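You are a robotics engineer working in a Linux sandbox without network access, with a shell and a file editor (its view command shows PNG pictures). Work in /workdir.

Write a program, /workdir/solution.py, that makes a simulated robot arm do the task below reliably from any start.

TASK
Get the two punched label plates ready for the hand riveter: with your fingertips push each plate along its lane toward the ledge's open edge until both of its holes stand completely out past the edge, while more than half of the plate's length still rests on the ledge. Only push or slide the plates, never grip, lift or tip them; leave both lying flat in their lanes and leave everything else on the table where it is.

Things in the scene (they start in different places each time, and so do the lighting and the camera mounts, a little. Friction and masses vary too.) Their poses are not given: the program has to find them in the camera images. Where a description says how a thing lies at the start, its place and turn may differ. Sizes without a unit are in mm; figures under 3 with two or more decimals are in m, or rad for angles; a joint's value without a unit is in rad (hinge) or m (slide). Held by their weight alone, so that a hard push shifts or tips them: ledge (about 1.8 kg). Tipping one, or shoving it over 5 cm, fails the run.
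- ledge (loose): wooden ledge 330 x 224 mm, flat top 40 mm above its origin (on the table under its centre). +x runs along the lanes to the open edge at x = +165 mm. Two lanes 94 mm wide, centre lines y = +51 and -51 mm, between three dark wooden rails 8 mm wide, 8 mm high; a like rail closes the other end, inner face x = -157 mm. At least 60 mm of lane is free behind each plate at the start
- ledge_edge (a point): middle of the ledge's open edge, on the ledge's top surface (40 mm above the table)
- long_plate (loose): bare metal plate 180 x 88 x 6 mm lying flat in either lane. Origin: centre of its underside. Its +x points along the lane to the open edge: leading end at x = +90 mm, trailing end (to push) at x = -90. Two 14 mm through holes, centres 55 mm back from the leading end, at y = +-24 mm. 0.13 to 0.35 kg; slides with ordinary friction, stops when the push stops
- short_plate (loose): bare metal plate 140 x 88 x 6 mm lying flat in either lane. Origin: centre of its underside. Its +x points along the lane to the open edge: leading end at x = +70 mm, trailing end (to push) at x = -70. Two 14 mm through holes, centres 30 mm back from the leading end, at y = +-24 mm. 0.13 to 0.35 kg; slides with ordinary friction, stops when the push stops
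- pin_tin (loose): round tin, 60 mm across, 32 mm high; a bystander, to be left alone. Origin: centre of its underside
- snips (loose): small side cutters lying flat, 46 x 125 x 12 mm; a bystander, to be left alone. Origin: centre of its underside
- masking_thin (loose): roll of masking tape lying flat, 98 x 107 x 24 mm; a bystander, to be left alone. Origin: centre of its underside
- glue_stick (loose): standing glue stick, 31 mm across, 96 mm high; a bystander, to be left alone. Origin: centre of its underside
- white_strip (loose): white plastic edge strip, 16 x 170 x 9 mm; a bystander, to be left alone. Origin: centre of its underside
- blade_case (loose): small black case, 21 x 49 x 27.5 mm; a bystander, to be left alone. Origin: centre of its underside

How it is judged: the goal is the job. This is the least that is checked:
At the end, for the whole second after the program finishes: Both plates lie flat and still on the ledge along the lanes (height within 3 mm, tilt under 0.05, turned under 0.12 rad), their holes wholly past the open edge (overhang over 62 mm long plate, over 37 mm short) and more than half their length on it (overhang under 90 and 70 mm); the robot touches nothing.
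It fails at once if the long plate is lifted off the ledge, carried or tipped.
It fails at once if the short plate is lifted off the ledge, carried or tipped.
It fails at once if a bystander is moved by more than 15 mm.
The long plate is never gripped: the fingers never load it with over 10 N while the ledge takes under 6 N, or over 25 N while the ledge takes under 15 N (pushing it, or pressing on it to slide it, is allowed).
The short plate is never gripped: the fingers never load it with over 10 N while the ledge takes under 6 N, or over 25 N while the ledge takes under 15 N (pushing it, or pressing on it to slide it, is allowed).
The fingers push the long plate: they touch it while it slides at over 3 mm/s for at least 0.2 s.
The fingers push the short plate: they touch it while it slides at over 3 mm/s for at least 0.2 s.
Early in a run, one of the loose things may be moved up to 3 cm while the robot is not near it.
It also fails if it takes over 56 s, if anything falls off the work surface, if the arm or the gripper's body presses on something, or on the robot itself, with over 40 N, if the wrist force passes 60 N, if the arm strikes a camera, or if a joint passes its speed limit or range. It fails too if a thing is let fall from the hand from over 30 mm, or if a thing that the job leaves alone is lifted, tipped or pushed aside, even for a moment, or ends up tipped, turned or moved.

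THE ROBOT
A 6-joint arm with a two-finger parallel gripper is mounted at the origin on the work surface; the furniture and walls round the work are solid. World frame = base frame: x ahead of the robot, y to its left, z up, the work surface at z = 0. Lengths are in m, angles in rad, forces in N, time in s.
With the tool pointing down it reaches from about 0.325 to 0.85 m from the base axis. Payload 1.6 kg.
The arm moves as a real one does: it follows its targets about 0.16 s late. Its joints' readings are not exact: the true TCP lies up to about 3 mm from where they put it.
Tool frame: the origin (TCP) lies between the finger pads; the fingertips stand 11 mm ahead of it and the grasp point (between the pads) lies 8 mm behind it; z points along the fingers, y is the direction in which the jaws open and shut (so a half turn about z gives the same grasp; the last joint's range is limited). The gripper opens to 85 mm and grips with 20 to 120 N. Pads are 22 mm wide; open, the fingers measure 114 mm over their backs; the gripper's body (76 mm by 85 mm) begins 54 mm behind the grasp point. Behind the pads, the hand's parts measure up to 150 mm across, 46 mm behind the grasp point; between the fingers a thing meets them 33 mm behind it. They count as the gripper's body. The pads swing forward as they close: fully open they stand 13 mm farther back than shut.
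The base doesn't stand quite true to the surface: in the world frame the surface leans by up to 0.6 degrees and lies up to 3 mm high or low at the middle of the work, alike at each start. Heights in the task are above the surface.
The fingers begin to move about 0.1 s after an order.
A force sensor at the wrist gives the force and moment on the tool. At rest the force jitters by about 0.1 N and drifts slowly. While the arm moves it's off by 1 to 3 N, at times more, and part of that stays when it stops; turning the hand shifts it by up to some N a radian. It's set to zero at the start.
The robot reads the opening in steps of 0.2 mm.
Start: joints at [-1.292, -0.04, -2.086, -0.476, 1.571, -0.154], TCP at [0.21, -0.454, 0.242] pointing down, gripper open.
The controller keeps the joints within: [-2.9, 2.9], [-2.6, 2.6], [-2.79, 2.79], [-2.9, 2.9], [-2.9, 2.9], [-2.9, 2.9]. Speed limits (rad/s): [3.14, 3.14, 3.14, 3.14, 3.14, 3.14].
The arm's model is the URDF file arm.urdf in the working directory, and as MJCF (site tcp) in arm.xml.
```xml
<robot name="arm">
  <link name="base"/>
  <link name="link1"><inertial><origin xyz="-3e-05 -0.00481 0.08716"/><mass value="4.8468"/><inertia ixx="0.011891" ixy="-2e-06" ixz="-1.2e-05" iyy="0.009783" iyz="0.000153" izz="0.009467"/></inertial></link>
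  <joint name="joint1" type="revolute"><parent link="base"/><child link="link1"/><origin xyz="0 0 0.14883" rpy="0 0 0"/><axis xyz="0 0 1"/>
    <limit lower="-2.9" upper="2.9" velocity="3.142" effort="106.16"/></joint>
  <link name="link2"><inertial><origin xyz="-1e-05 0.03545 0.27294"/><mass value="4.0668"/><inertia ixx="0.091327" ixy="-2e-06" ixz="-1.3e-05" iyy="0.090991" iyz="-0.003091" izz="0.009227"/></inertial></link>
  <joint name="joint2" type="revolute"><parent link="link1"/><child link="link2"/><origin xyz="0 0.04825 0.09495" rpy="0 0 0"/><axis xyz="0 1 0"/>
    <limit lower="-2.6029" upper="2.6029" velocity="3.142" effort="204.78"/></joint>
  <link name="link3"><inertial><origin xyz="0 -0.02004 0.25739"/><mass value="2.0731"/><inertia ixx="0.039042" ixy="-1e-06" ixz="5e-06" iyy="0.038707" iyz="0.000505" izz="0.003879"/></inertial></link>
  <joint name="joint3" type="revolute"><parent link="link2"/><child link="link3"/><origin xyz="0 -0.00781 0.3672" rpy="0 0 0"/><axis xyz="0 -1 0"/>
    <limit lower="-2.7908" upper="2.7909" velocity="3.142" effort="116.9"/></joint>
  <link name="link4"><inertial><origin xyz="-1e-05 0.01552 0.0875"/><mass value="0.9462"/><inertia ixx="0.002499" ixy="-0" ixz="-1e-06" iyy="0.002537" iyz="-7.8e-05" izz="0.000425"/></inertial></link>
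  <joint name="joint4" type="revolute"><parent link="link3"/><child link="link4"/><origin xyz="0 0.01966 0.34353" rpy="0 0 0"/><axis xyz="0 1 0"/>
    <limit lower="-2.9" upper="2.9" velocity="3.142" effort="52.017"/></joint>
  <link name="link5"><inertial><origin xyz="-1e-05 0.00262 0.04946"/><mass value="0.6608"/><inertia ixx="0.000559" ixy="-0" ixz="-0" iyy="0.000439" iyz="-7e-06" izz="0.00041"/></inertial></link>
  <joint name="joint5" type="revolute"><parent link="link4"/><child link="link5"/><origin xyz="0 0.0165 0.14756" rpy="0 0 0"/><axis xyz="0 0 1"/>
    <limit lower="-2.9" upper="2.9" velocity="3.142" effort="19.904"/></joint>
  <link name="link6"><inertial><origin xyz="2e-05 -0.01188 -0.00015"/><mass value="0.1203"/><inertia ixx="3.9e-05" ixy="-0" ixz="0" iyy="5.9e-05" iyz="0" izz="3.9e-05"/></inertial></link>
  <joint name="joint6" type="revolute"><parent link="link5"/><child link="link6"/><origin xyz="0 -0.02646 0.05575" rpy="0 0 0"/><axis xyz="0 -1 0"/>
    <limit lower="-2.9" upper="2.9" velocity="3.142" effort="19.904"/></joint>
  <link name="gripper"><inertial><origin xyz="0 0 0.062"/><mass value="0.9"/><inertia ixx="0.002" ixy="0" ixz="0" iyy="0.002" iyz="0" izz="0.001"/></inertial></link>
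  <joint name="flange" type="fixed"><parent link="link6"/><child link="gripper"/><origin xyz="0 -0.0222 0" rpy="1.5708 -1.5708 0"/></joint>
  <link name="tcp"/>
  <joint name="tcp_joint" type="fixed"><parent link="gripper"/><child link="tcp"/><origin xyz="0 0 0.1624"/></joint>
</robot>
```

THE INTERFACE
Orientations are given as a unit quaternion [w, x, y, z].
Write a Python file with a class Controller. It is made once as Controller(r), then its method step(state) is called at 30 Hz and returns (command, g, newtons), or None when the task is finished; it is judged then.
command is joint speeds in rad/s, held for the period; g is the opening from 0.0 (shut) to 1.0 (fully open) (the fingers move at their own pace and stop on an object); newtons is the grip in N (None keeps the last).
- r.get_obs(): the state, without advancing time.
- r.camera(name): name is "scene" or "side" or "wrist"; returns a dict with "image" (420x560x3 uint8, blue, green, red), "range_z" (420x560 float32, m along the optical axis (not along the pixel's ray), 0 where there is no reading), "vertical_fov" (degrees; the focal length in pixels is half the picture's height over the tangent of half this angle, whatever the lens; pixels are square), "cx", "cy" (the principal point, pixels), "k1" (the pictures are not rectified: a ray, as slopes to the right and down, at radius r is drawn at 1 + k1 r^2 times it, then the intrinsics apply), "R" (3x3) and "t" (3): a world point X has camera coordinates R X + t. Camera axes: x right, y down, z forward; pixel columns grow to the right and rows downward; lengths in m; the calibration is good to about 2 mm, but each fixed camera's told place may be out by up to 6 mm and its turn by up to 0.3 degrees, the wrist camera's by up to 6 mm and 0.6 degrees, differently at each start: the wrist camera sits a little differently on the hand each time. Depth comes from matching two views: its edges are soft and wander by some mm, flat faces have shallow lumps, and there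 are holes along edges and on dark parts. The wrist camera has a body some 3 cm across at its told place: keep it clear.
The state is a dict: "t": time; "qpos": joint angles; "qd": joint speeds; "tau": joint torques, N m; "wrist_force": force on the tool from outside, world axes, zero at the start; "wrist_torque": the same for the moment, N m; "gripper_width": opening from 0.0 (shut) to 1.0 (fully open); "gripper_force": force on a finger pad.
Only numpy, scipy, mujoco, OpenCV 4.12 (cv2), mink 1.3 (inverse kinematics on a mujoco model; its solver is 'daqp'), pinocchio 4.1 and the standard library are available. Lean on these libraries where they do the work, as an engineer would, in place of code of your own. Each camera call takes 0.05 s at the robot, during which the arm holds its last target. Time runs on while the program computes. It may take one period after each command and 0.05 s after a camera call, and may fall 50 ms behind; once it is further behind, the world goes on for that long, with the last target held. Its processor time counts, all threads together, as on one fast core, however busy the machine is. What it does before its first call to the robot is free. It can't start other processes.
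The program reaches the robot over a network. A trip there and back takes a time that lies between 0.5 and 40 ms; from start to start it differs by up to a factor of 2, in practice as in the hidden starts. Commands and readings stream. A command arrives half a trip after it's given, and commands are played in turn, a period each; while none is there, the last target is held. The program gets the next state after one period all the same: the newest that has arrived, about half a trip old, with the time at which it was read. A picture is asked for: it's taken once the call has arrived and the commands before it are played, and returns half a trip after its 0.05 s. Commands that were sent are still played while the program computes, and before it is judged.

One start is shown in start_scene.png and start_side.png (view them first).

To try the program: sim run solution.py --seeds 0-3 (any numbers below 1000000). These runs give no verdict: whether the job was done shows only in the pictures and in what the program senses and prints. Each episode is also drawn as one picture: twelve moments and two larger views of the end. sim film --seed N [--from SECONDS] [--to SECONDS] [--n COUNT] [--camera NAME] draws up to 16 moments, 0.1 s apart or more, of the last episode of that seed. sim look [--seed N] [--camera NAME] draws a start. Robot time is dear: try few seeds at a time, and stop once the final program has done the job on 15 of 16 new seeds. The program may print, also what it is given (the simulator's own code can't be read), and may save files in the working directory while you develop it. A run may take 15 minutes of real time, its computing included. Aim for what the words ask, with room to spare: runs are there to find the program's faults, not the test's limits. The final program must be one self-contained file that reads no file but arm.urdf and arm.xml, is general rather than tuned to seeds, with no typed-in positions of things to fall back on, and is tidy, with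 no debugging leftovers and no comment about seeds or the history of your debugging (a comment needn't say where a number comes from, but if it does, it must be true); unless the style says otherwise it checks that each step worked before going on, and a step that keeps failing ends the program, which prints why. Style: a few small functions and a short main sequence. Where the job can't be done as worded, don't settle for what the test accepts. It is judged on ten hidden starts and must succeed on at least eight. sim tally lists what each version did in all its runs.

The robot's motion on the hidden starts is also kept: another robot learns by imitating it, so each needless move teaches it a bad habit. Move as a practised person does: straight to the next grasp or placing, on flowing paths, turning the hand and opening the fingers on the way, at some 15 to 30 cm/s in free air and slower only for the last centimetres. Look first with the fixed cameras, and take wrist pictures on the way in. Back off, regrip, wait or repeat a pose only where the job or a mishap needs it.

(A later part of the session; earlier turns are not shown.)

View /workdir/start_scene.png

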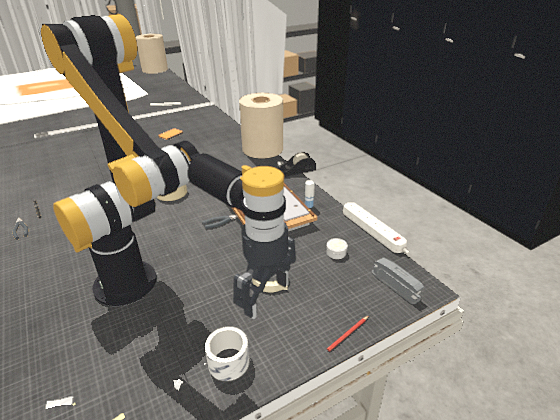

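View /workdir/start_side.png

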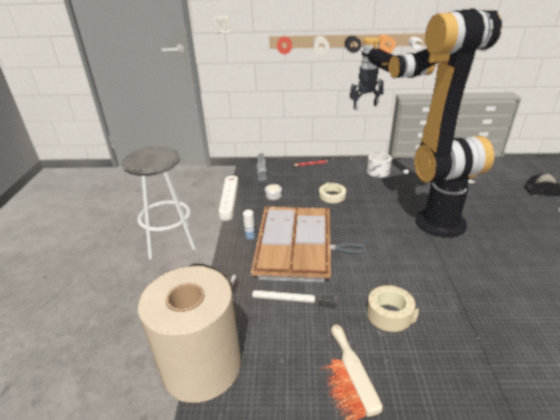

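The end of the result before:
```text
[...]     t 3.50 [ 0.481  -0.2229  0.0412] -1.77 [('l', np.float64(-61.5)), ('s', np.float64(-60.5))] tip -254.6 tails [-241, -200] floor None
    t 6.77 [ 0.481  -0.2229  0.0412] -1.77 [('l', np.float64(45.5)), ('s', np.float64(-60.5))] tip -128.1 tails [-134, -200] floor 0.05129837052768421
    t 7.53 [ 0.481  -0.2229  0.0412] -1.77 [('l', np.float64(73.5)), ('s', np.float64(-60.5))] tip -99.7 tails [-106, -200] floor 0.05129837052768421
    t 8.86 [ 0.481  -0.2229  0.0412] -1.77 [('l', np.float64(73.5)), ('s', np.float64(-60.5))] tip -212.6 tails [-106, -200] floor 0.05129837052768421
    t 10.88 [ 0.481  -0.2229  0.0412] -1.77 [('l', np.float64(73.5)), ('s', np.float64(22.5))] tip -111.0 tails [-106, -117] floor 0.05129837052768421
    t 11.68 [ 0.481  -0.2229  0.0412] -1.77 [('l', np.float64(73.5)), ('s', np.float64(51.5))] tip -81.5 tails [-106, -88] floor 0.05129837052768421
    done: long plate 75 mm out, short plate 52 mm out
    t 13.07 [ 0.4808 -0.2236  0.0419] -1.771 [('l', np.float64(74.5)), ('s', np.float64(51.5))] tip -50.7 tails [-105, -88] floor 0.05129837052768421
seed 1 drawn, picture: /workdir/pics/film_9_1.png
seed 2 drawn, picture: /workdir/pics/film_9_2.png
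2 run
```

```bash
cd /workdir; cat > dev/e.py <<'E'
import sys; sys.path.insert(0,".")
import pickle,glob,numpy as np,solution as S,cv2
np.set_printoptions(precision=2,suppress=True,linewidth=220)
ims=[]
for f in sorted(glob.glob("data/r_*"))[-2:]:
    log,pics,e,yaw,fl=pickle.load(open(f,"rb"));L=S.Ledge(e,yaw)
    v=S.View(pics[2]);p=S.Plate("l",.18,.055,-.051);S.fit_plate(v,L,p)
    print(v.wood_level)
    g=L.points(p.tail+np.arange(.01,.05,.002)[:,None],np.add(p.lane,S.LANES)[None],.006)
    print(v.sample(v.orange,g).T)
    ims.append([q["image"] for q in pics if q["name"]=="wrist"][:8])
ims=ims[0]+ims[1]
while len(ims)%4: ims.append(0*ims[0])
cv2.imwrite("pics/o.png",np.vstack([np.hstack(ims[i:i+4]) for i in range(0,len(ims),4)]))
E
python dev/e.py
```

View /workdir/pics/o.png

```text
0.33799997
[[0.33 0.32 0.34 0.34 0.32 0.31 0.32 0.33 0.32 0.35 0.32 0.33 0.32 0.34 0.31 0.33 0.33 0.36 0.34 0.33]
 [0.46 0.43 0.44 0.4  0.41 0.37 0.42 0.37 0.38 0.39 0.35 0.36 0.35 0.34 0.32 0.33 0.34 0.35 0.34 0.33]]
0.32188496
[[0.47 0.53 0.48 0.46 0.49 0.47 0.44 0.39 0.47 0.38 0.41 0.44 0.45 0.37 0.47 0.39 0.42 0.39 0.43 0.4 ]
 [0.43 0.48 0.38 0.5  0.42 0.38 0.44 0.4  0.45 0.41 0.42 0.5  0.31 0.37 0.43 0.5  0.38 0.45 0.41 0.57]]
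```

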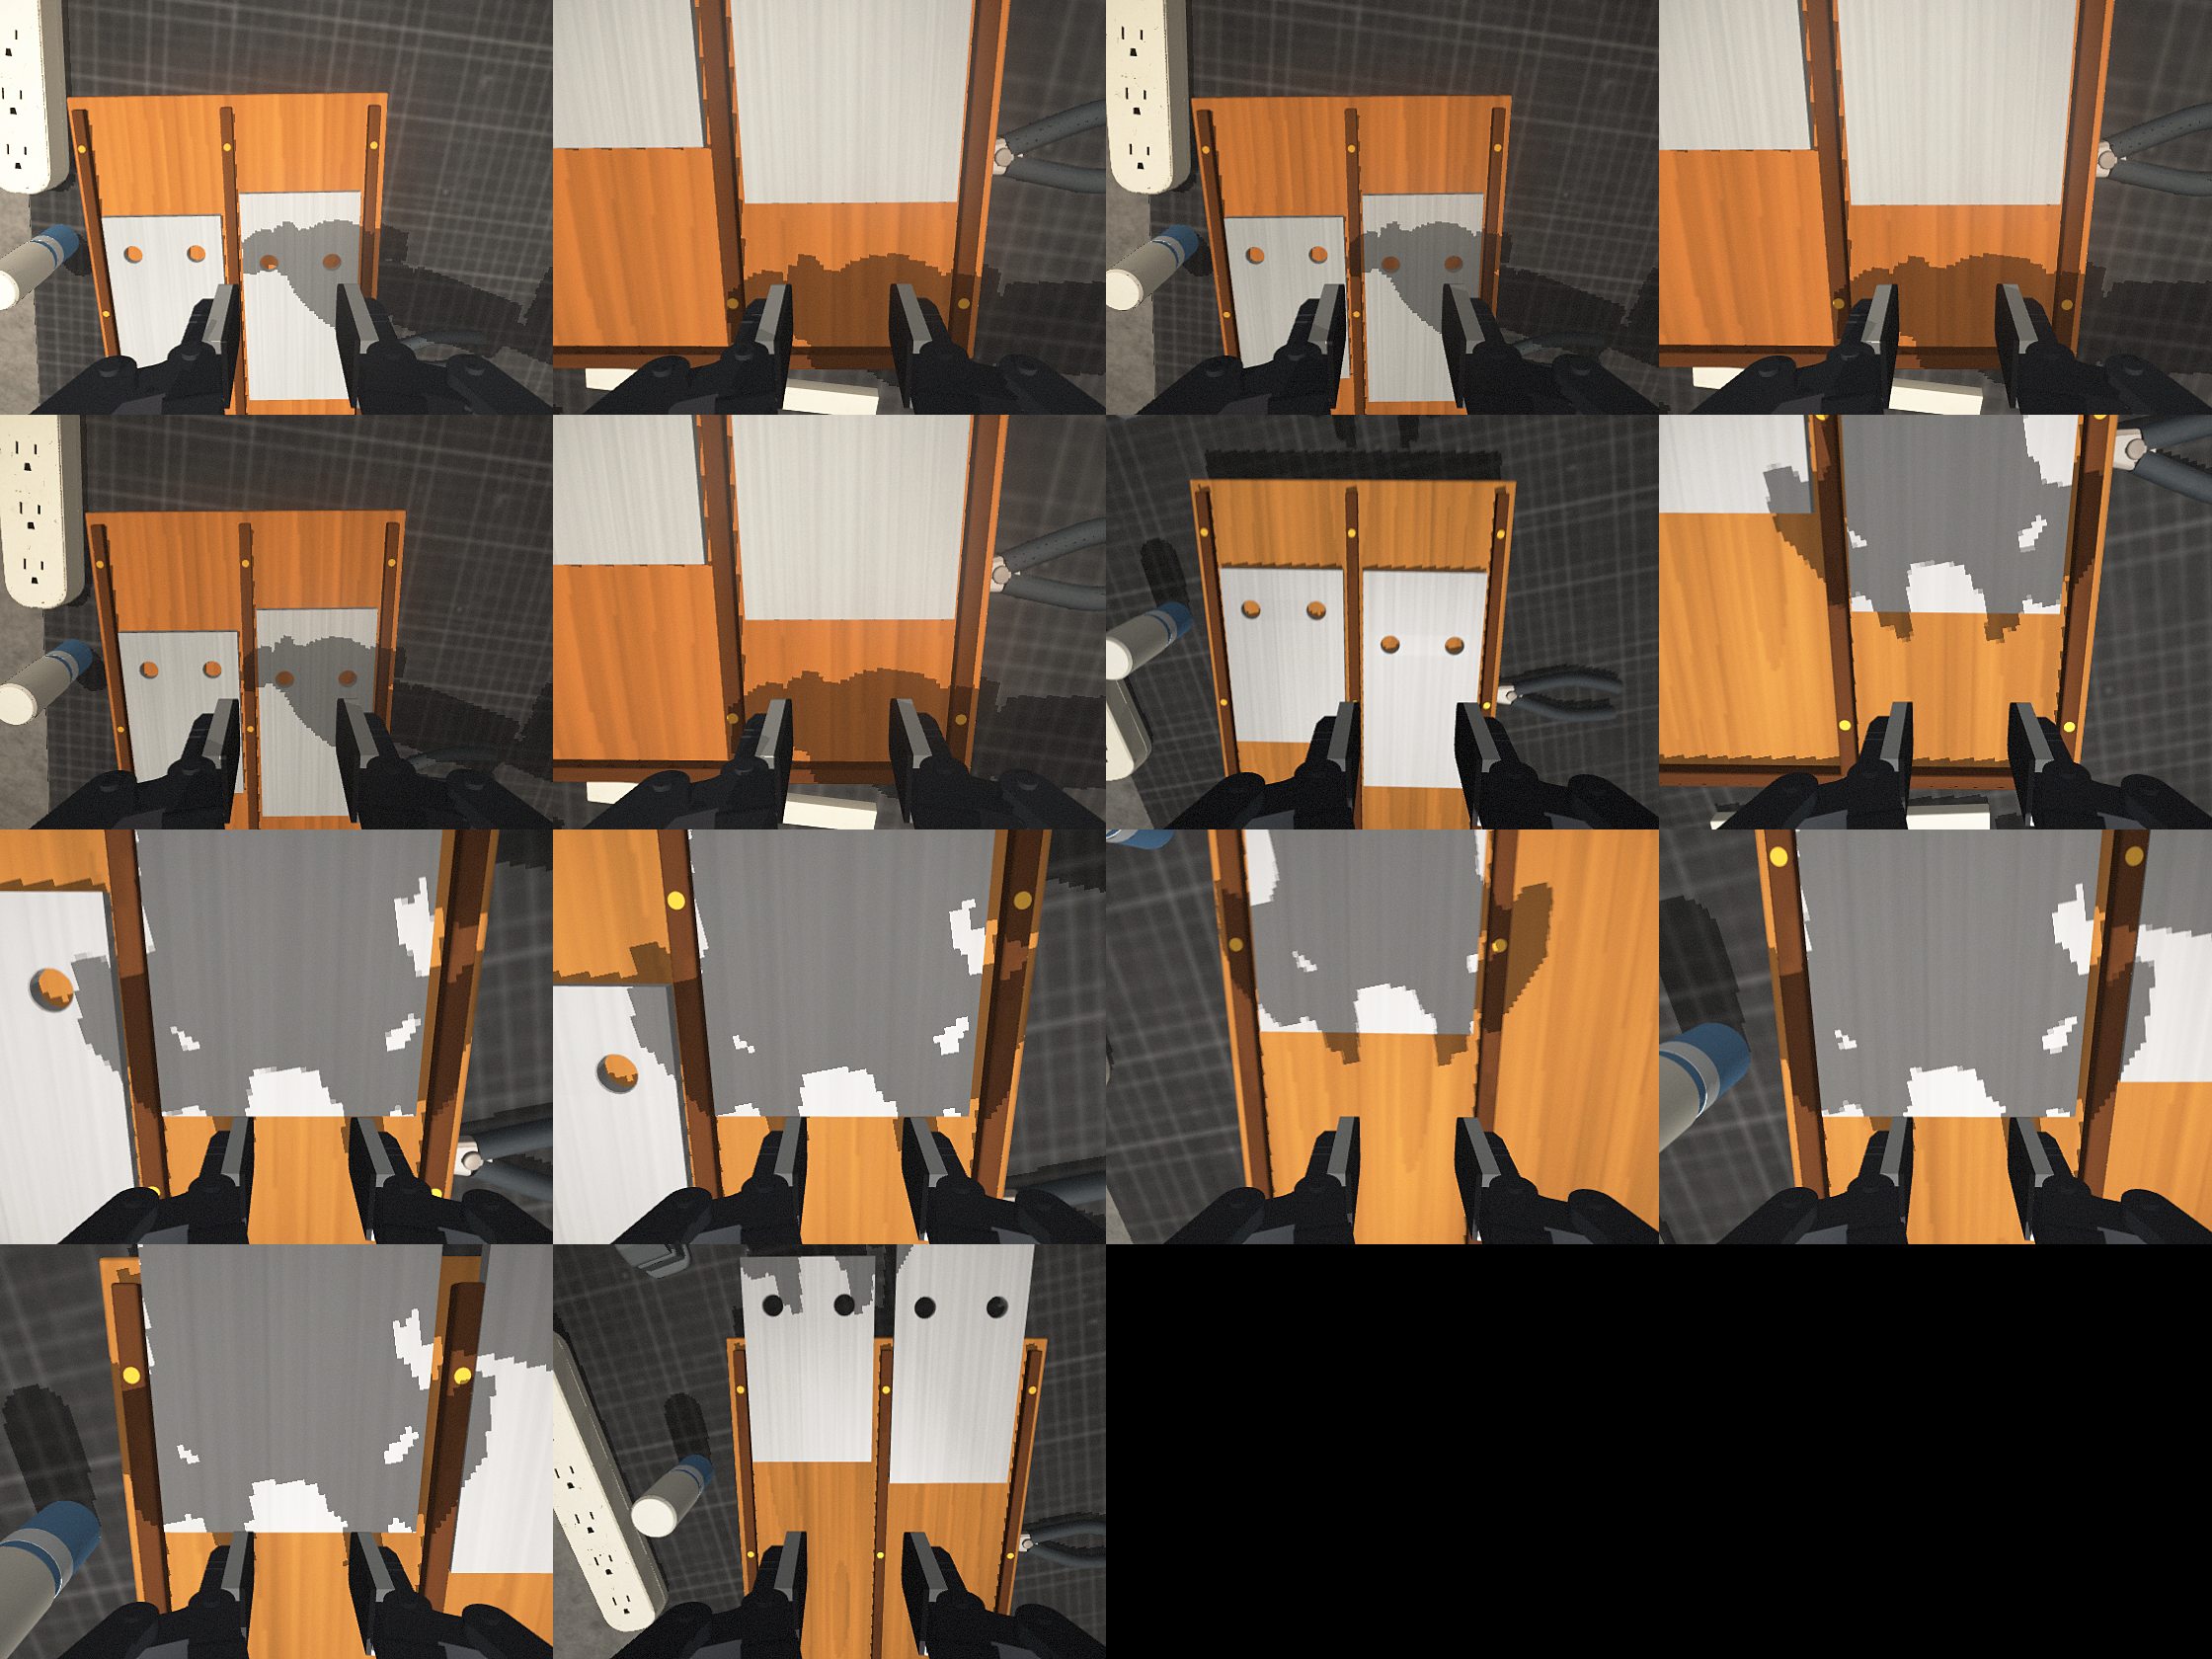

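```bash
cd /workdir; cat > dev/f.py <<'E'
import sys; sys.path.insert(0,".")
import pickle,glob,numpy as np,solution as S,cv2
np.set_printoptions(precision=1,suppress=True,linewidth=220)
ims=[]
for f in sorted(glob.glob("data/r_*"))[-2:]:
    log,pics,e,yaw,fl=pickle.load(open(f,"rb"));L=S.Ledge(e,yaw)
    for q in (pics[0],pics[1],pics[2],pics[-3]):
        o=S.View(q).orange
        ims.append(cv2.applyColorMap((np.clip(np.floor(o/.05)*.05/.5,0,1)*255).astype(np.uint8),cv2.COLORMAP_TURBO))
cv2.imwrite("pics/o.png",np.vstack([np.hstack(ims[i:i+4]) for i in range(0,len(ims),4)]))
for i in range(2,len(log),2):
    r=log[i];a=L.local(r[1:4]);b=L.local(r[5:8]);a[2]=r[3]-fl;b[2]=r[7]-fl
    print("%.2f"%r[0],a*1000,b*1000,"v %.0f"%(1000*np.linalg.norm(r[5:8]-log[i-2,5:8])/(r[0]-log[i-2,0])),L.axes@r[9:12])
E
python dev/f.py
```

View /workdir/pics/o.png

```text
0.17 [ 277.4 -219.   190.7] [ 279.2 -220.2  190.5] v 0 [ 0.1 -0.   0. ]
0.24 [ 274.3 -216.9  191.1] [ 279.4 -220.1  191. ] v 8 [0.3 0.3 0. ]
0.31 [ 269.7 -213.9  191.6] [ 279.6 -219.9  192. ] v 16 [ 0.7 -0.5 -0.4]
0.38 [ 263.8 -210.1  192.3] [ 277.7 -218.5  192.5] v 37 [ 0.6 -0.6 -1.2]
0.44 [ 256.6 -205.4  193.1] [ 274.2 -216.   192.8] v 65 [ 1.3  0.1 -1.1]
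0.51 [ 248.2 -200.   193.9] [ 269.4 -212.6  193.4] v 89 [ 1.4  0.3 -0.3]
0.57 [ 238.7 -194.   194.8] [ 263.2 -208.6  194. ] v 111 [-0.3 -0.   0.5]
0.64 [ 228.1 -187.3  195.7] [ 255.9 -203.8  194.8] v 132 [-0.5 -1.2  0.1]
0.71 [ 216.6 -180.1  196.6] [ 247.4 -198.3  195.7] v 153 [-0.2  0.5  1.6]
0.78 [ 204.2 -172.5  197.5] [ 237.8 -192.1  196.6] v 172 [ 1.5 -0.1  0.8]
0.84 [ 191.  -164.5  198.3] [ 227.2 -185.4  197.5] v 189 [0.3 0.3 0.2]
0.91 [ 177.1 -156.1  199. ] [ 215.6 -178.1  198.4] v 206 [1.5 1.7 0.1]
0.97 [ 162.6 -147.4  199.6] [ 203.2 -170.3  199.2] v 220 [ 0.3 -0.3  2.6]
1.04 [ 147.5 -138.6  200.1] [ 190.  -162.2  200. ] v 233 [ 0.9 -0.7  1.1]
1.11 [ 132.  -129.6  200.3] [ 176.  -153.8  200.7] v 245 [0.5 0.1 1.8]
1.18 [ 116.  -120.6  200.4] [ 161.5 -145.1  201.3] v 254 [ 1.7 -1.4 -0.2]
1.24 [  99.8 -111.5  200.3] [ 146.4 -136.2  201.7] v 262 [ 0.5 -0.4  0.1]
1.31 [  83.3 -102.6  200. ] [ 130.9 -127.2  202. ] v 270 [ 2.4  0.3 -0.9]
1.38 [ 66.7 -93.7 199.3] [ 115.  -118.1  202. ] v 275 [ 2.2 -0.1 -1.7]
1.44 [ 50.1 -85.1 198.4] [  98.7 -109.2  201.8] v 279 [ 0.2 -0.3 -1.9]
1.51 [ 33.4 -76.7 197.1] [  82.  -100.5  201.6] v 282 [ 0.5  0.6 -1.3]
1.57 [ 16.9 -68.7 195.5] [ 65.1 -92.  200.8] v 284 [-0.5 -1.1  0.6]
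1.64 [  0.5 -61.  193.5] [ 47.9 -83.7 199.2] v 287 [ 0.7  0.9 -0.6]
1.71 [-15.6 -53.8 191.1] [ 30.6 -75.6 197.3] v 288 [ 0.8  1.5 -1.8]
1.77 [-31.4 -47.2 188.3] [ 13.5 -67.4 195.6] v 286 [ 1.1 -0.  -0.6]
1.84 [-46.7 -41.1 185. ] [ -2.7 -60.  193.6] v 270 [ 0.3  1.7 -0.5]
1.91 [-61.5 -35.8 181.2] [-18.7 -53.  191.1] v 265 [ 1.7 -1.3  2.2]
1.98 [-75.8 -31.1 176.9] [-34.4 -46.5 188.2] v 257 [-0.4 -1.9 -1.4]
2.04 [-89.3 -27.3 172. ] [-49.6 -40.7 184.9] v 250 [ 1.  -0.   0.6]
2.11 [-102.1  -24.3  166.6] [-64.3 -35.5 181. ] v 241 [ 1.2  0.8 -1.5]
2.17 [-114.3  -22.2  160.7] [-78.4 -30.9 176.9] v 230 [-1.  -0.4 -0.3]
2.30 [-126.4  -21.   154.3] [-100.2  -24.4  169.8] v 191 [ 0.3  0.9 -0.1]
2.37 [-138.5  -20.6  147.6] [-108.8  -22.4  166.2] v 141 [ 0.3 -1.   0.7]
2.43 [-150.5  -20.9  140.6] [-117.7  -20.9  161.3] v 154 [ 1.3 -1.   0.6]
2.50 [-162.5  -21.7  133.3] [-128.3  -20.1  155.4] v 183 [ 1.1 -0.2  0. ]
2.57 [-174.2  -23.1  125.9] [-140.   -19.8  148.8] v 201 [ 1.  -0.3  1.2]
2.63 [-185.6  -25.   118.3] [-151.8  -20.1  141.9] v 206 [ 1.9 -0.1  0.4]
2.70 [-196.6  -27.1  110.6] [-163.7  -20.9  134.7] v 209 [ 1.3 -0.7 -0.3]
2.77 [-207.2  -29.6  102.9] [-175.6  -22.3  127.2] v 211 [-1.1 -0.7 -1.9]
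2.83 [-217.2  -32.3   95.1] [-187.4  -24.1  119.6] v 212 [-0.  -1.7 -1.4]
2.90 [-226.5  -35.    87.4] [-199.3  -26.3  112. ] v 215 [-0.6 -1.7 -0.6]
2.97 [-235.2  -37.8   79.8] [-209.7  -28.8  104.2] v 198 [1.3 0.2 1.1]
3.03 [-243.1  -40.5   72.2] [-219.6  -31.4   96.5] v 192 [0.7 0.4 1. ]
3.10 [-250.1  -43.1   64.9] [-228.8  -34.1   88.8] v 185 [-0.1 -0.  -0.6]
3.17 [-256.1  -45.5   57.8] [-237.3  -36.8   81.2] v 176 [0.5 0.4 0.4]
3.23 [-261.1  -47.6   50.9] [-245.   -39.5   73.7] v 166 [ 2.6  0.6 -0.5]
3.30 [-264.9  -49.2   44.4] [-251.9  -42.    66.4] v 154 [1.7 0.3 0.4]
3.37 [-267.6  -50.4   38.2] [-257.7  -44.3   59.4] v 142 [ 1.3 -0.5  0.4]
3.43 [-269.   -51.    32.4] [-262.5  -46.3   52.6] v 128 [-0.2 -0.8  0.2]
3.50 [-269.1  -51.1   27.1] [-266.1  -47.8   46.1] v 114 [ 0.3 -0.6  0.4]
3.63 [-269.1  -51.1   22.2] [-269.7  -49.8   35.5] v 86 [ 1.  -0.5  0.1]
3.70 [-269.1  -51.1   17.9] [-270.2  -49.8   31.8] v 55 [ 1.3 -0.   0.7]
3.77 [-269.1  -51.1   14.1] [-270.1  -50.    27.4] v 66 [ 0.  -1.4  0.2]
3.83 [-269.1  -51.1   11. ] [-270.   -50.2   22.8] v 69 [ 0.5 -0.9  0.8]
3.90 [-269.1  -51.1    8.7] [-269.9  -50.4   18.5] v 64 [ 0.3 -0.6  0.5]
3.97 [-269.1  -51.1    7.1] [-269.8  -50.6   14.8] v 56 [ 0.3 -0.1 -0.1]
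4.03 [-269.1  -51.1    6.4] [-269.7  -50.6   11.8] v 45 [ 0.8  0.8 -0.6]
4.10 [-269.1  -51.1    5.7] [-269.7  -50.7    9.6] v 33 [ 1.  0. -0.]
4.17 [-269.1  -51.1    5. ] [-269.7  -50.7    8.1] v 22 [ 0.8 -1.2  0.1]
4.23 [-269.1  -51.1    4.4] [-269.7  -50.6    7.1] v 15 [ 0.7 -0.6  0.4]
4.30 [-269.1  -51.1    3.7] [-269.6  -50.6    6.3] v 12 [0.6 0.1 0.2]
4.37 [-269.1  -51.1    3. ] [-269.6  -50.6    5.6] v 11 [ 0.7 -0.4  0.2]
4.43 [-269.1  -51.1    2.4] [-269.6  -50.6    4.9] v 11 [ 0.6 -0.1  0.3]
4.50 [-269.1  -51.1    1.7] [-269.6  -50.6    4.2] v 10 [ 0.  -0.5  0.8]
4.57 [-269.1  -51.1    1. ] [-269.6  -50.7    3.5] v 10 [0.2 0.1 0.4]
4.63 [-269.1  -51.1    0.4] [-269.6  -50.7    2.8] v 10 [ 0.5 -0.2  0.6]
4.70 [-269.1  -51.1   -0.3] [-269.5  -50.7    2.1] v 10 [ 0.8 -0.2  0.8]
4.77 [-269.1  -51.1   -1. ] [-269.5  -50.6    1.4] v 10 [0.3 0.1 0.3]
4.83 [-269.1  -51.1   -1.6] [-269.4  -50.6    0.8] v 10 [0.2 0.3 0.3]
4.90 [-269.1  -51.1   -2.3] [-269.4  -50.6    0.1] v 10 [ 0.7 -0.1  0.1]
4.97 [-269.1  -51.1    1.3] [-269.5  -50.2   -0. ] v 6 [ 0.6 -5.5 10.9]
5.03 [-269.   -51.1    2.5] [-269.5  -50.     0. ] v 3 [ 0.2 -5.4 11.4]
5.10 [-268.   -51.1    2.5] [-269.4  -50.4    0.1] v 7 [ 1.   0.3 -0.6]
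5.17 [-266.2  -51.1    2.5] [-269.2  -50.8    0.7] v 11 [ 0.8 -0.4 -0.2]
5.23 [-263.5  -51.1    2.5] [-268.6  -50.7    1.6] v 15 [ 0.4 -0.1 -0.1]
5.30 [-260.1  -51.1    2.5] [-267.4  -50.7    2.1] v 20 [ 0.2 -0.5 -0.5]
5.37 [-255.9  -51.1    2.5] [-265.4  -50.7    2.4] v 31 [-0.  -0.7 -0.4]
5.43 [-251.1  -51.1    2.5] [-262.5  -50.8    2.4] v 43 [-0.1 -0.7  0.4]
5.50 [-245.8  -51.1    2.5] [-258.9  -51.     2.3] v 54 [ 0.8 -1.6 -0.3]
5.57 [-240.   -51.1    2.5] [-254.7  -50.9    2.5] v 63 [-0.2 -1.2  0.3]
5.63 [-233.8  -51.1    2.5] [-249.9  -50.8    2.6] v 72 [ 0.2 -0.6  0.1]
5.70 [-227.2  -51.1    2.5] [-244.7  -50.8    2.8] v 79 [0.3 0.1 0.1]
5.77 [-220.3  -51.1    2.5] [-238.8  -50.7    2.8] v 88 [0.3 0.1 0.9]
5.83 [-213.2  -51.1    2.5] [-232.6  -50.6    2.9] v 94 [-0.6 -0.1  0. ]
5.90 [-206.   -51.1    2.5] [-226.   -50.6    2.9] v 99 [ 0.9  0.4 -0. ]
5.97 [-198.7  -51.1    2.5] [-219.1  -50.6    2.9] v 103 [-0.5 -1.4 -0.3]
6.03 [-191.3  -51.1    2.5] [-212.   -50.5    2.9] v 106 [-0.6 -1.4  1. ]
6.10 [-184.1  -51.1    2.5] [-204.8  -50.5    3. ] v 108 [-0.2 -0.9 -0.4]
6.17 [-176.9  -51.     2.5] [-197.5  -50.4    3. ] v 109 [-0.  -0.4  0.5]
6.23 [-169.9  -51.     2.5] [-190.2  -50.4    3. ] v 109 [ 0.2 -0.3 -0. ]
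6.30 [-163.2  -51.     2.5] [-183.   -50.4    3. ] v 108 [ 0.1  0.8 -0.3]
6.37 [-156.9  -51.     2.5] [-175.9  -50.4    3. ] v 106 [-1.6 -0.8 -0.1]
6.43 [-150.9  -51.     2.5] [-169.1  -50.4    3. ] v 103 [-0.1  0.2 -0.4]
6.50 [-145.3  -51.     2.5] [-162.5  -50.4    3. ] v 99 [ 0.6 -0.1  0.1]
6.57 [-140.4  -51.     2.5] [-156.2  -50.4    3. ] v 94 [-0.2  0.7 -0.6]
6.63 [-136.   -51.     2.5] [-150.3  -50.4    3. ] v 88 [ 1.  -1.  -0.3]
6.70 [-132.2  -51.     2.5] [-144.9  -50.4    3. ] v 81 [-0.5  0.2 -1. ]
6.77 [-129.1  -51.     2.5] [-140.1  -50.4    3. ] v 73 [-0.7  1.  -0.3]
6.90 [-126.1  -51.     2.5] [-132.6  -50.4    3. ] v 56 [ 0.4 -0.4  0.5]
6.97 [-123.2  -51.     2.5] [-130.4  -50.4    3. ] v 33 [ 0.2 -0.2  0. ]
7.03 [-120.4  -51.     2.5] [-128.5  -50.5    3. ] v 28 [-0.5 -0.5  0.1]
7.10 [-117.8  -51.     2.5] [-125.8  -50.5    3. ] v 40 [-0.3 -0.2  0.4]
7.17 [-115.5  -51.     2.5] [-123.   -50.5    3. ] v 42 [-0.3  0.2  0.2]
7.23 [-113.4  -51.     2.5] [-120.3  -50.5    3. ] v 41 [ 0.1 -0.5  0.4]
7.30 [-111.7  -51.     2.5] [-117.7  -50.5    3. ] v 38 [ 0.1 -0.   0.5]
7.37 [-110.4  -51.     2.5] [-115.4  -50.5    3. ] v 35 [-0.2 -0.8  0.1]
7.43 [-109.6  -51.     2.5] [-113.4  -50.6    3. ] v 30 [ 0.5 -0.2  0.3]
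7.50 [-109.3  -51.     2.5] [-111.8  -50.6    3. ] v 24 [-0.  -0.2 -0.2]
7.62 [-110.3  -51.     2.5] [-110.   -50.6    3. ] v 15 [ 0.2 -0.3  0.1]
7.69 [-113.2  -51.     2.5] [-109.7  -50.7    3. ] v 5 [ 0.3 -0.5 -0. ]
7.76 [-117.6  -51.     3.1] [-109.7  -50.7    3. ] v 1 [ 0.7 -0.7 -0.3]
7.83 [-122.5  -51.     7.2] [-110.2  -50.7    3. ] v 7 [ 1.1 -0.8  0.1]
7.89 [-128.1  -51.    13.7] [-112.3  -50.6    3.6] v 33 [ 2.2 -0.6  0.1]
7.96 [-135.1  -51.    21.1] [-116.9  -51.     5.6] v 75 [ 1.3 -0.9 -0.1]
8.03 [-143.9  -51.    27.6] [-122.5  -51.3    9.8] v 105 [ 1.  -0.7  0.1]
8.09 [-154.9  -50.5   31.9] [-128.8  -51.1   15.9] v 131 [ 0.7 -0.8  1.9]
8.16 [-165.8  -46.3   35.4] [-136.5  -50.7   22.2] v 150 [ 2.  -0.1  0.9]
8.22 [-176.2  -38.7   38.4] [-145.7  -50.1   27.6] v 161 [ 1.6 -1.2  0.7]
8.29 [-186.   -28.5   40.7] [-156.   -47.7   32. ] v 170 [ 0.8 -2.3 -0.1]
8.36 [-195.   -16.4   42.4] [-166.9  -42.7   35.6] v 189 [ 1.  -2.1 -0.8]
8.43 [-203.1   -3.4   43.3] [-177.9  -34.5   39.5] v 213 [1.7 0.6 0.2]
8.49 [-210.4    9.8   43.4] [-187.4  -24.4   42.1] v 211 [ 2.2  0.9 -0.5]
8.56 [-216.5   22.5   42.7] [-196.1  -12.8   43.8] v 220 [ 0.5  0.1 -1. ]
8.62 [-221.5   33.7   41.1] [-204.1   -0.4   44.8] v 222 [ 0.9 -0.1 -1.3]
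8.69 [-225.1   42.7   38.4] [-211.1   12.1   44.9] v 215 [ 0.9  0.8 -0.6]
8.76 [-227.4   48.7   34.8] [-217.1   23.9   44.1] v 199 [-0.1  1.  -0.6]
8.82 [-228.2   50.9   30. ] [-221.9   34.2   42.3] v 172 [ 1.4 -0.3  0.2]
8.95 [-228.2   50.9   24.7] [-227.2   46.1   36.2] v 116 [ 0.7 -0.5 -0.7]
9.02 [-228.2   50.9   19.7] [-228.2   48.6   32.8] v 65 [ 0.9 -0.9  0.3]
9.08 [-228.2   50.9   15. ] [-228.6   50.1   29.1] v 60 [ 0.9  0.1 -0. ]
9.15 [-228.2   50.9   10.9] [-228.6   50.7   24.5] v 70 [ 1.7  0.6 -0.5]
9.22 [-228.2   50.9    7.5] [-228.7   51.2   19.9] v 68 [ 0.6  0.3 -1.4]
9.28 [-228.2   50.9    4.8] [-228.7   51.8   15.8] v 63 [ 1.1  0.1 -0.2]
9.35 [-228.2   50.9    3.1] [-228.7   52.3   12.1] v 55 [0.1 0.5 0.8]
9.42 [-228.2   50.9    2.5] [-228.7   52.2    8.8] v 50 [ 0.5 -0.8  0.1]
9.48 [-227.6   50.9    2.5] [-228.6   52.     6.2] v 40 [ 0.6 -0.5 -0.4]
9.55 [-225.9   50.9    2.5] [-228.6   51.8    4.6] v 24 [ 0.8 -0.1 -0.4]
9.62 [-223.2   50.9    2.5] [-228.5   51.6    3.8] v 11 [ 0.7 -0.5 -0.1]
9.68 [-219.6   50.9    2.5] [-227.7   51.6    3.5] v 14 [0.6 0.2 0. ]
9.75 [-215.1   50.9    2.5] [-225.7   51.5    3.2] v 30 [ 0.7  0.3 -0.1]
9.82 [-210.    50.9    2.5] [-222.7   51.4    2.8] v 46 [ 1.1 -0.4 -0.9]
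9.88 [-204.2   50.9    2.5] [-218.8   51.2    2.2] v 59 [ 0.3 -0.3 -0.6]
9.95 [-197.9   50.9    2.5] [-214.1   51.     1.6] v 71 [ 1.1 -0.3 -0.5]
10.02 [-191.2   50.9    2.5] [-208.8   51.     1.7] v 80 [-0.2 -1.1  1.1]
10.08 [-184.2   50.9    2.5] [-203.    51.1    2. ] v 87 [ 0.5 -0.5  0. ]
10.15 [-177.    51.     2.5] [-196.7   51.3    2.2] v 96 [-0.1 -0.5 -0.9]
10.22 [-169.6   51.     2.5] [-189.9   51.3    2.5] v 101 [ 0.4 -0.2 -0. ]
10.28 [-162.3   51.     2.5] [-182.9   51.4    2.6] v 106 [ 0.4 -0.  -0.2]
10.35 [-155.    51.     2.5] [-175.7   51.5    2.8] v 108 [ 0.2 -0.2 -0.3]
10.42 [-147.9   51.     2.5] [-168.4   51.6    2.9] v 110 [ 0.5 -1.   0.5]
10.48 [-141.1   51.     2.5] [-161.1   51.6    2.9] v 109 [ 0.1 -1.  -0.2]
10.55 [-134.7   51.     2.5] [-153.9   51.6    3. ] v 108 [-0.4  0.1 -0.5]
10.62 [-128.7   51.     2.5] [-146.9   51.6    3. ] v 105 [-0.3  0.3 -0.6]
10.68 [-123.4   51.     2.5] [-140.3   51.6    3. ] v 100 [-0.6 -0.  -0.6]
10.75 [-118.7   51.     2.5] [-134.    51.6    3. ] v 94 [-0.4  0.2 -0.3]
10.82 [-114.8   51.     2.5] [-128.2   51.6    3. ] v 86 [ 0.9 -0.1  0.5]
10.88 [-111.7   51.     2.5] [-123.1   51.6    3. ] v 77 [ 0.9 -0.9  0.5]
11.02 [-108.7   51.     2.5] [-115.    51.5    3. ] v 60 [ 0.4 -0.5  0.3]
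11.08 [-105.8   51.     2.5] [-112.3   51.5    3. ] v 41 [ 0.5 -0.4  0.5]
11.15 [-103.    51.     2.5] [-110.4   51.4    3. ] v 29 [-0.1 -0.6 -0.1]
11.22 [-100.4   51.     2.5] [-108.8   51.4    3. ] v 23 [-1.6 -0.5  0.6]
11.28 [-98.   51.    2.5] [-106.    51.3    3. ] v 42 [-0.4 -1.2  0.5]
11.35 [-95.9  51.    2.5] [-103.2   51.2    3. ] v 42 [ 0.6 -0.8 -0.4]
11.42 [-94.1  51.    2.5] [-100.6   51.1    3. ] v 40 [-0.1  0.2  0.5]
11.48 [-92.8  51.    2.5] [-98.2  51.1   3. ] v 36 [ 0.1 -0.5  0. ]
11.55 [-92.   51.    2.5] [-96.   51.3   3.3] v 32 [ 0.2 -0.2  0.3]
11.62 [-91.7  51.    2.5] [-94.3  51.5   3.5] v 26 [-0.2 -0.2 -0.5]
11.68 [-92.   51.    2.5] [-93.   51.6   3.6] v 19 [ 0.4 -0.5 -0.4]
11.81 [-93.9  51.    2.5] [-92.   51.7   3.7] v 9 [0.3 0.  0.3]
11.88 [-97.7  51.    2.5] [-91.9  51.7   3.7] v 1 [0.1 0.  0.4]
11.94 [-101.7   51.     5.2] [-92.1  51.7   3.6] v 3 [0.8 0.2 0.6]
12.01 [-104.3   51.    12.6] [-92.4  51.5   3.5] v 5 [ 7.  -1.3  0.9]
12.07 [-105.6   51.    23.6] [-96.   50.9   3.7] v 54 [ 0.2  0.  -1.2]
12.14 [-105.5   50.9   37. ] [-99.7  50.5   7.7] v 82 [ 0.2 -0.3 -2. ]
12.21 [-103.4   49.9   52.5] [-103.    50.5   15.5] v 129 [ 1.5  1.3 -0.6]
12.28 [-99.8  48.3  69.5] [-105.4   50.7   26.5] v 168 [ 1.9  0.9 -0.3]
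12.34 [-94.9  46.   87.3] [-105.2   50.4   39.9] v 201 [-0.1  0.3  0.1]
12.41 [-89.3  43.4 105.2] [-103.5   49.6   55.3] v 233 [-0.7 -0.4  0.8]
12.47 [-83.2  40.5 122.7] [-100.    48.1   72. ] v 257 [2.  0.2 0.1]
12.54 [-77.1  37.7 138.9] [-95.4  46.1  89.4] v 272 [ 1.2  0.2 -1.1]
12.61 [-71.5  35.1 153.2] [-89.9  43.8 106.9] v 277 [ 2.1  0.2 -0.1]
12.68 [-66.6  32.8 165. ] [-84.1  41.3 123.8] v 270 [ 0.9 -0.6  1.1]
12.74 [-63.   31.1 173.5] [-78.4  38.7 139.4] v 252 [0.3 0.7 1.7]
12.81 [-61.   30.2 178.1] [-72.9  36.2 153. ] v 223 [-0.5 -0.6  2.2]
12.88 [-60.7  30.  178.7] [-67.7  34.  163.9] v 185 [ 0.  -1.5  1.8]
12.94 [-60.7  30.  178.7] [-63.6  32.4 171.5] v 132 [ 2.4 -0.8  1.4]
13.01 [-60.7  30.  178.7] [-62.   31.4 175.5] v 66 [ 0.5 -0.3  0.2]
13.07 [-60.7  30.  178.7] [-61.3  30.8 177.1] v 28 [0.7 0.  0.2]
```

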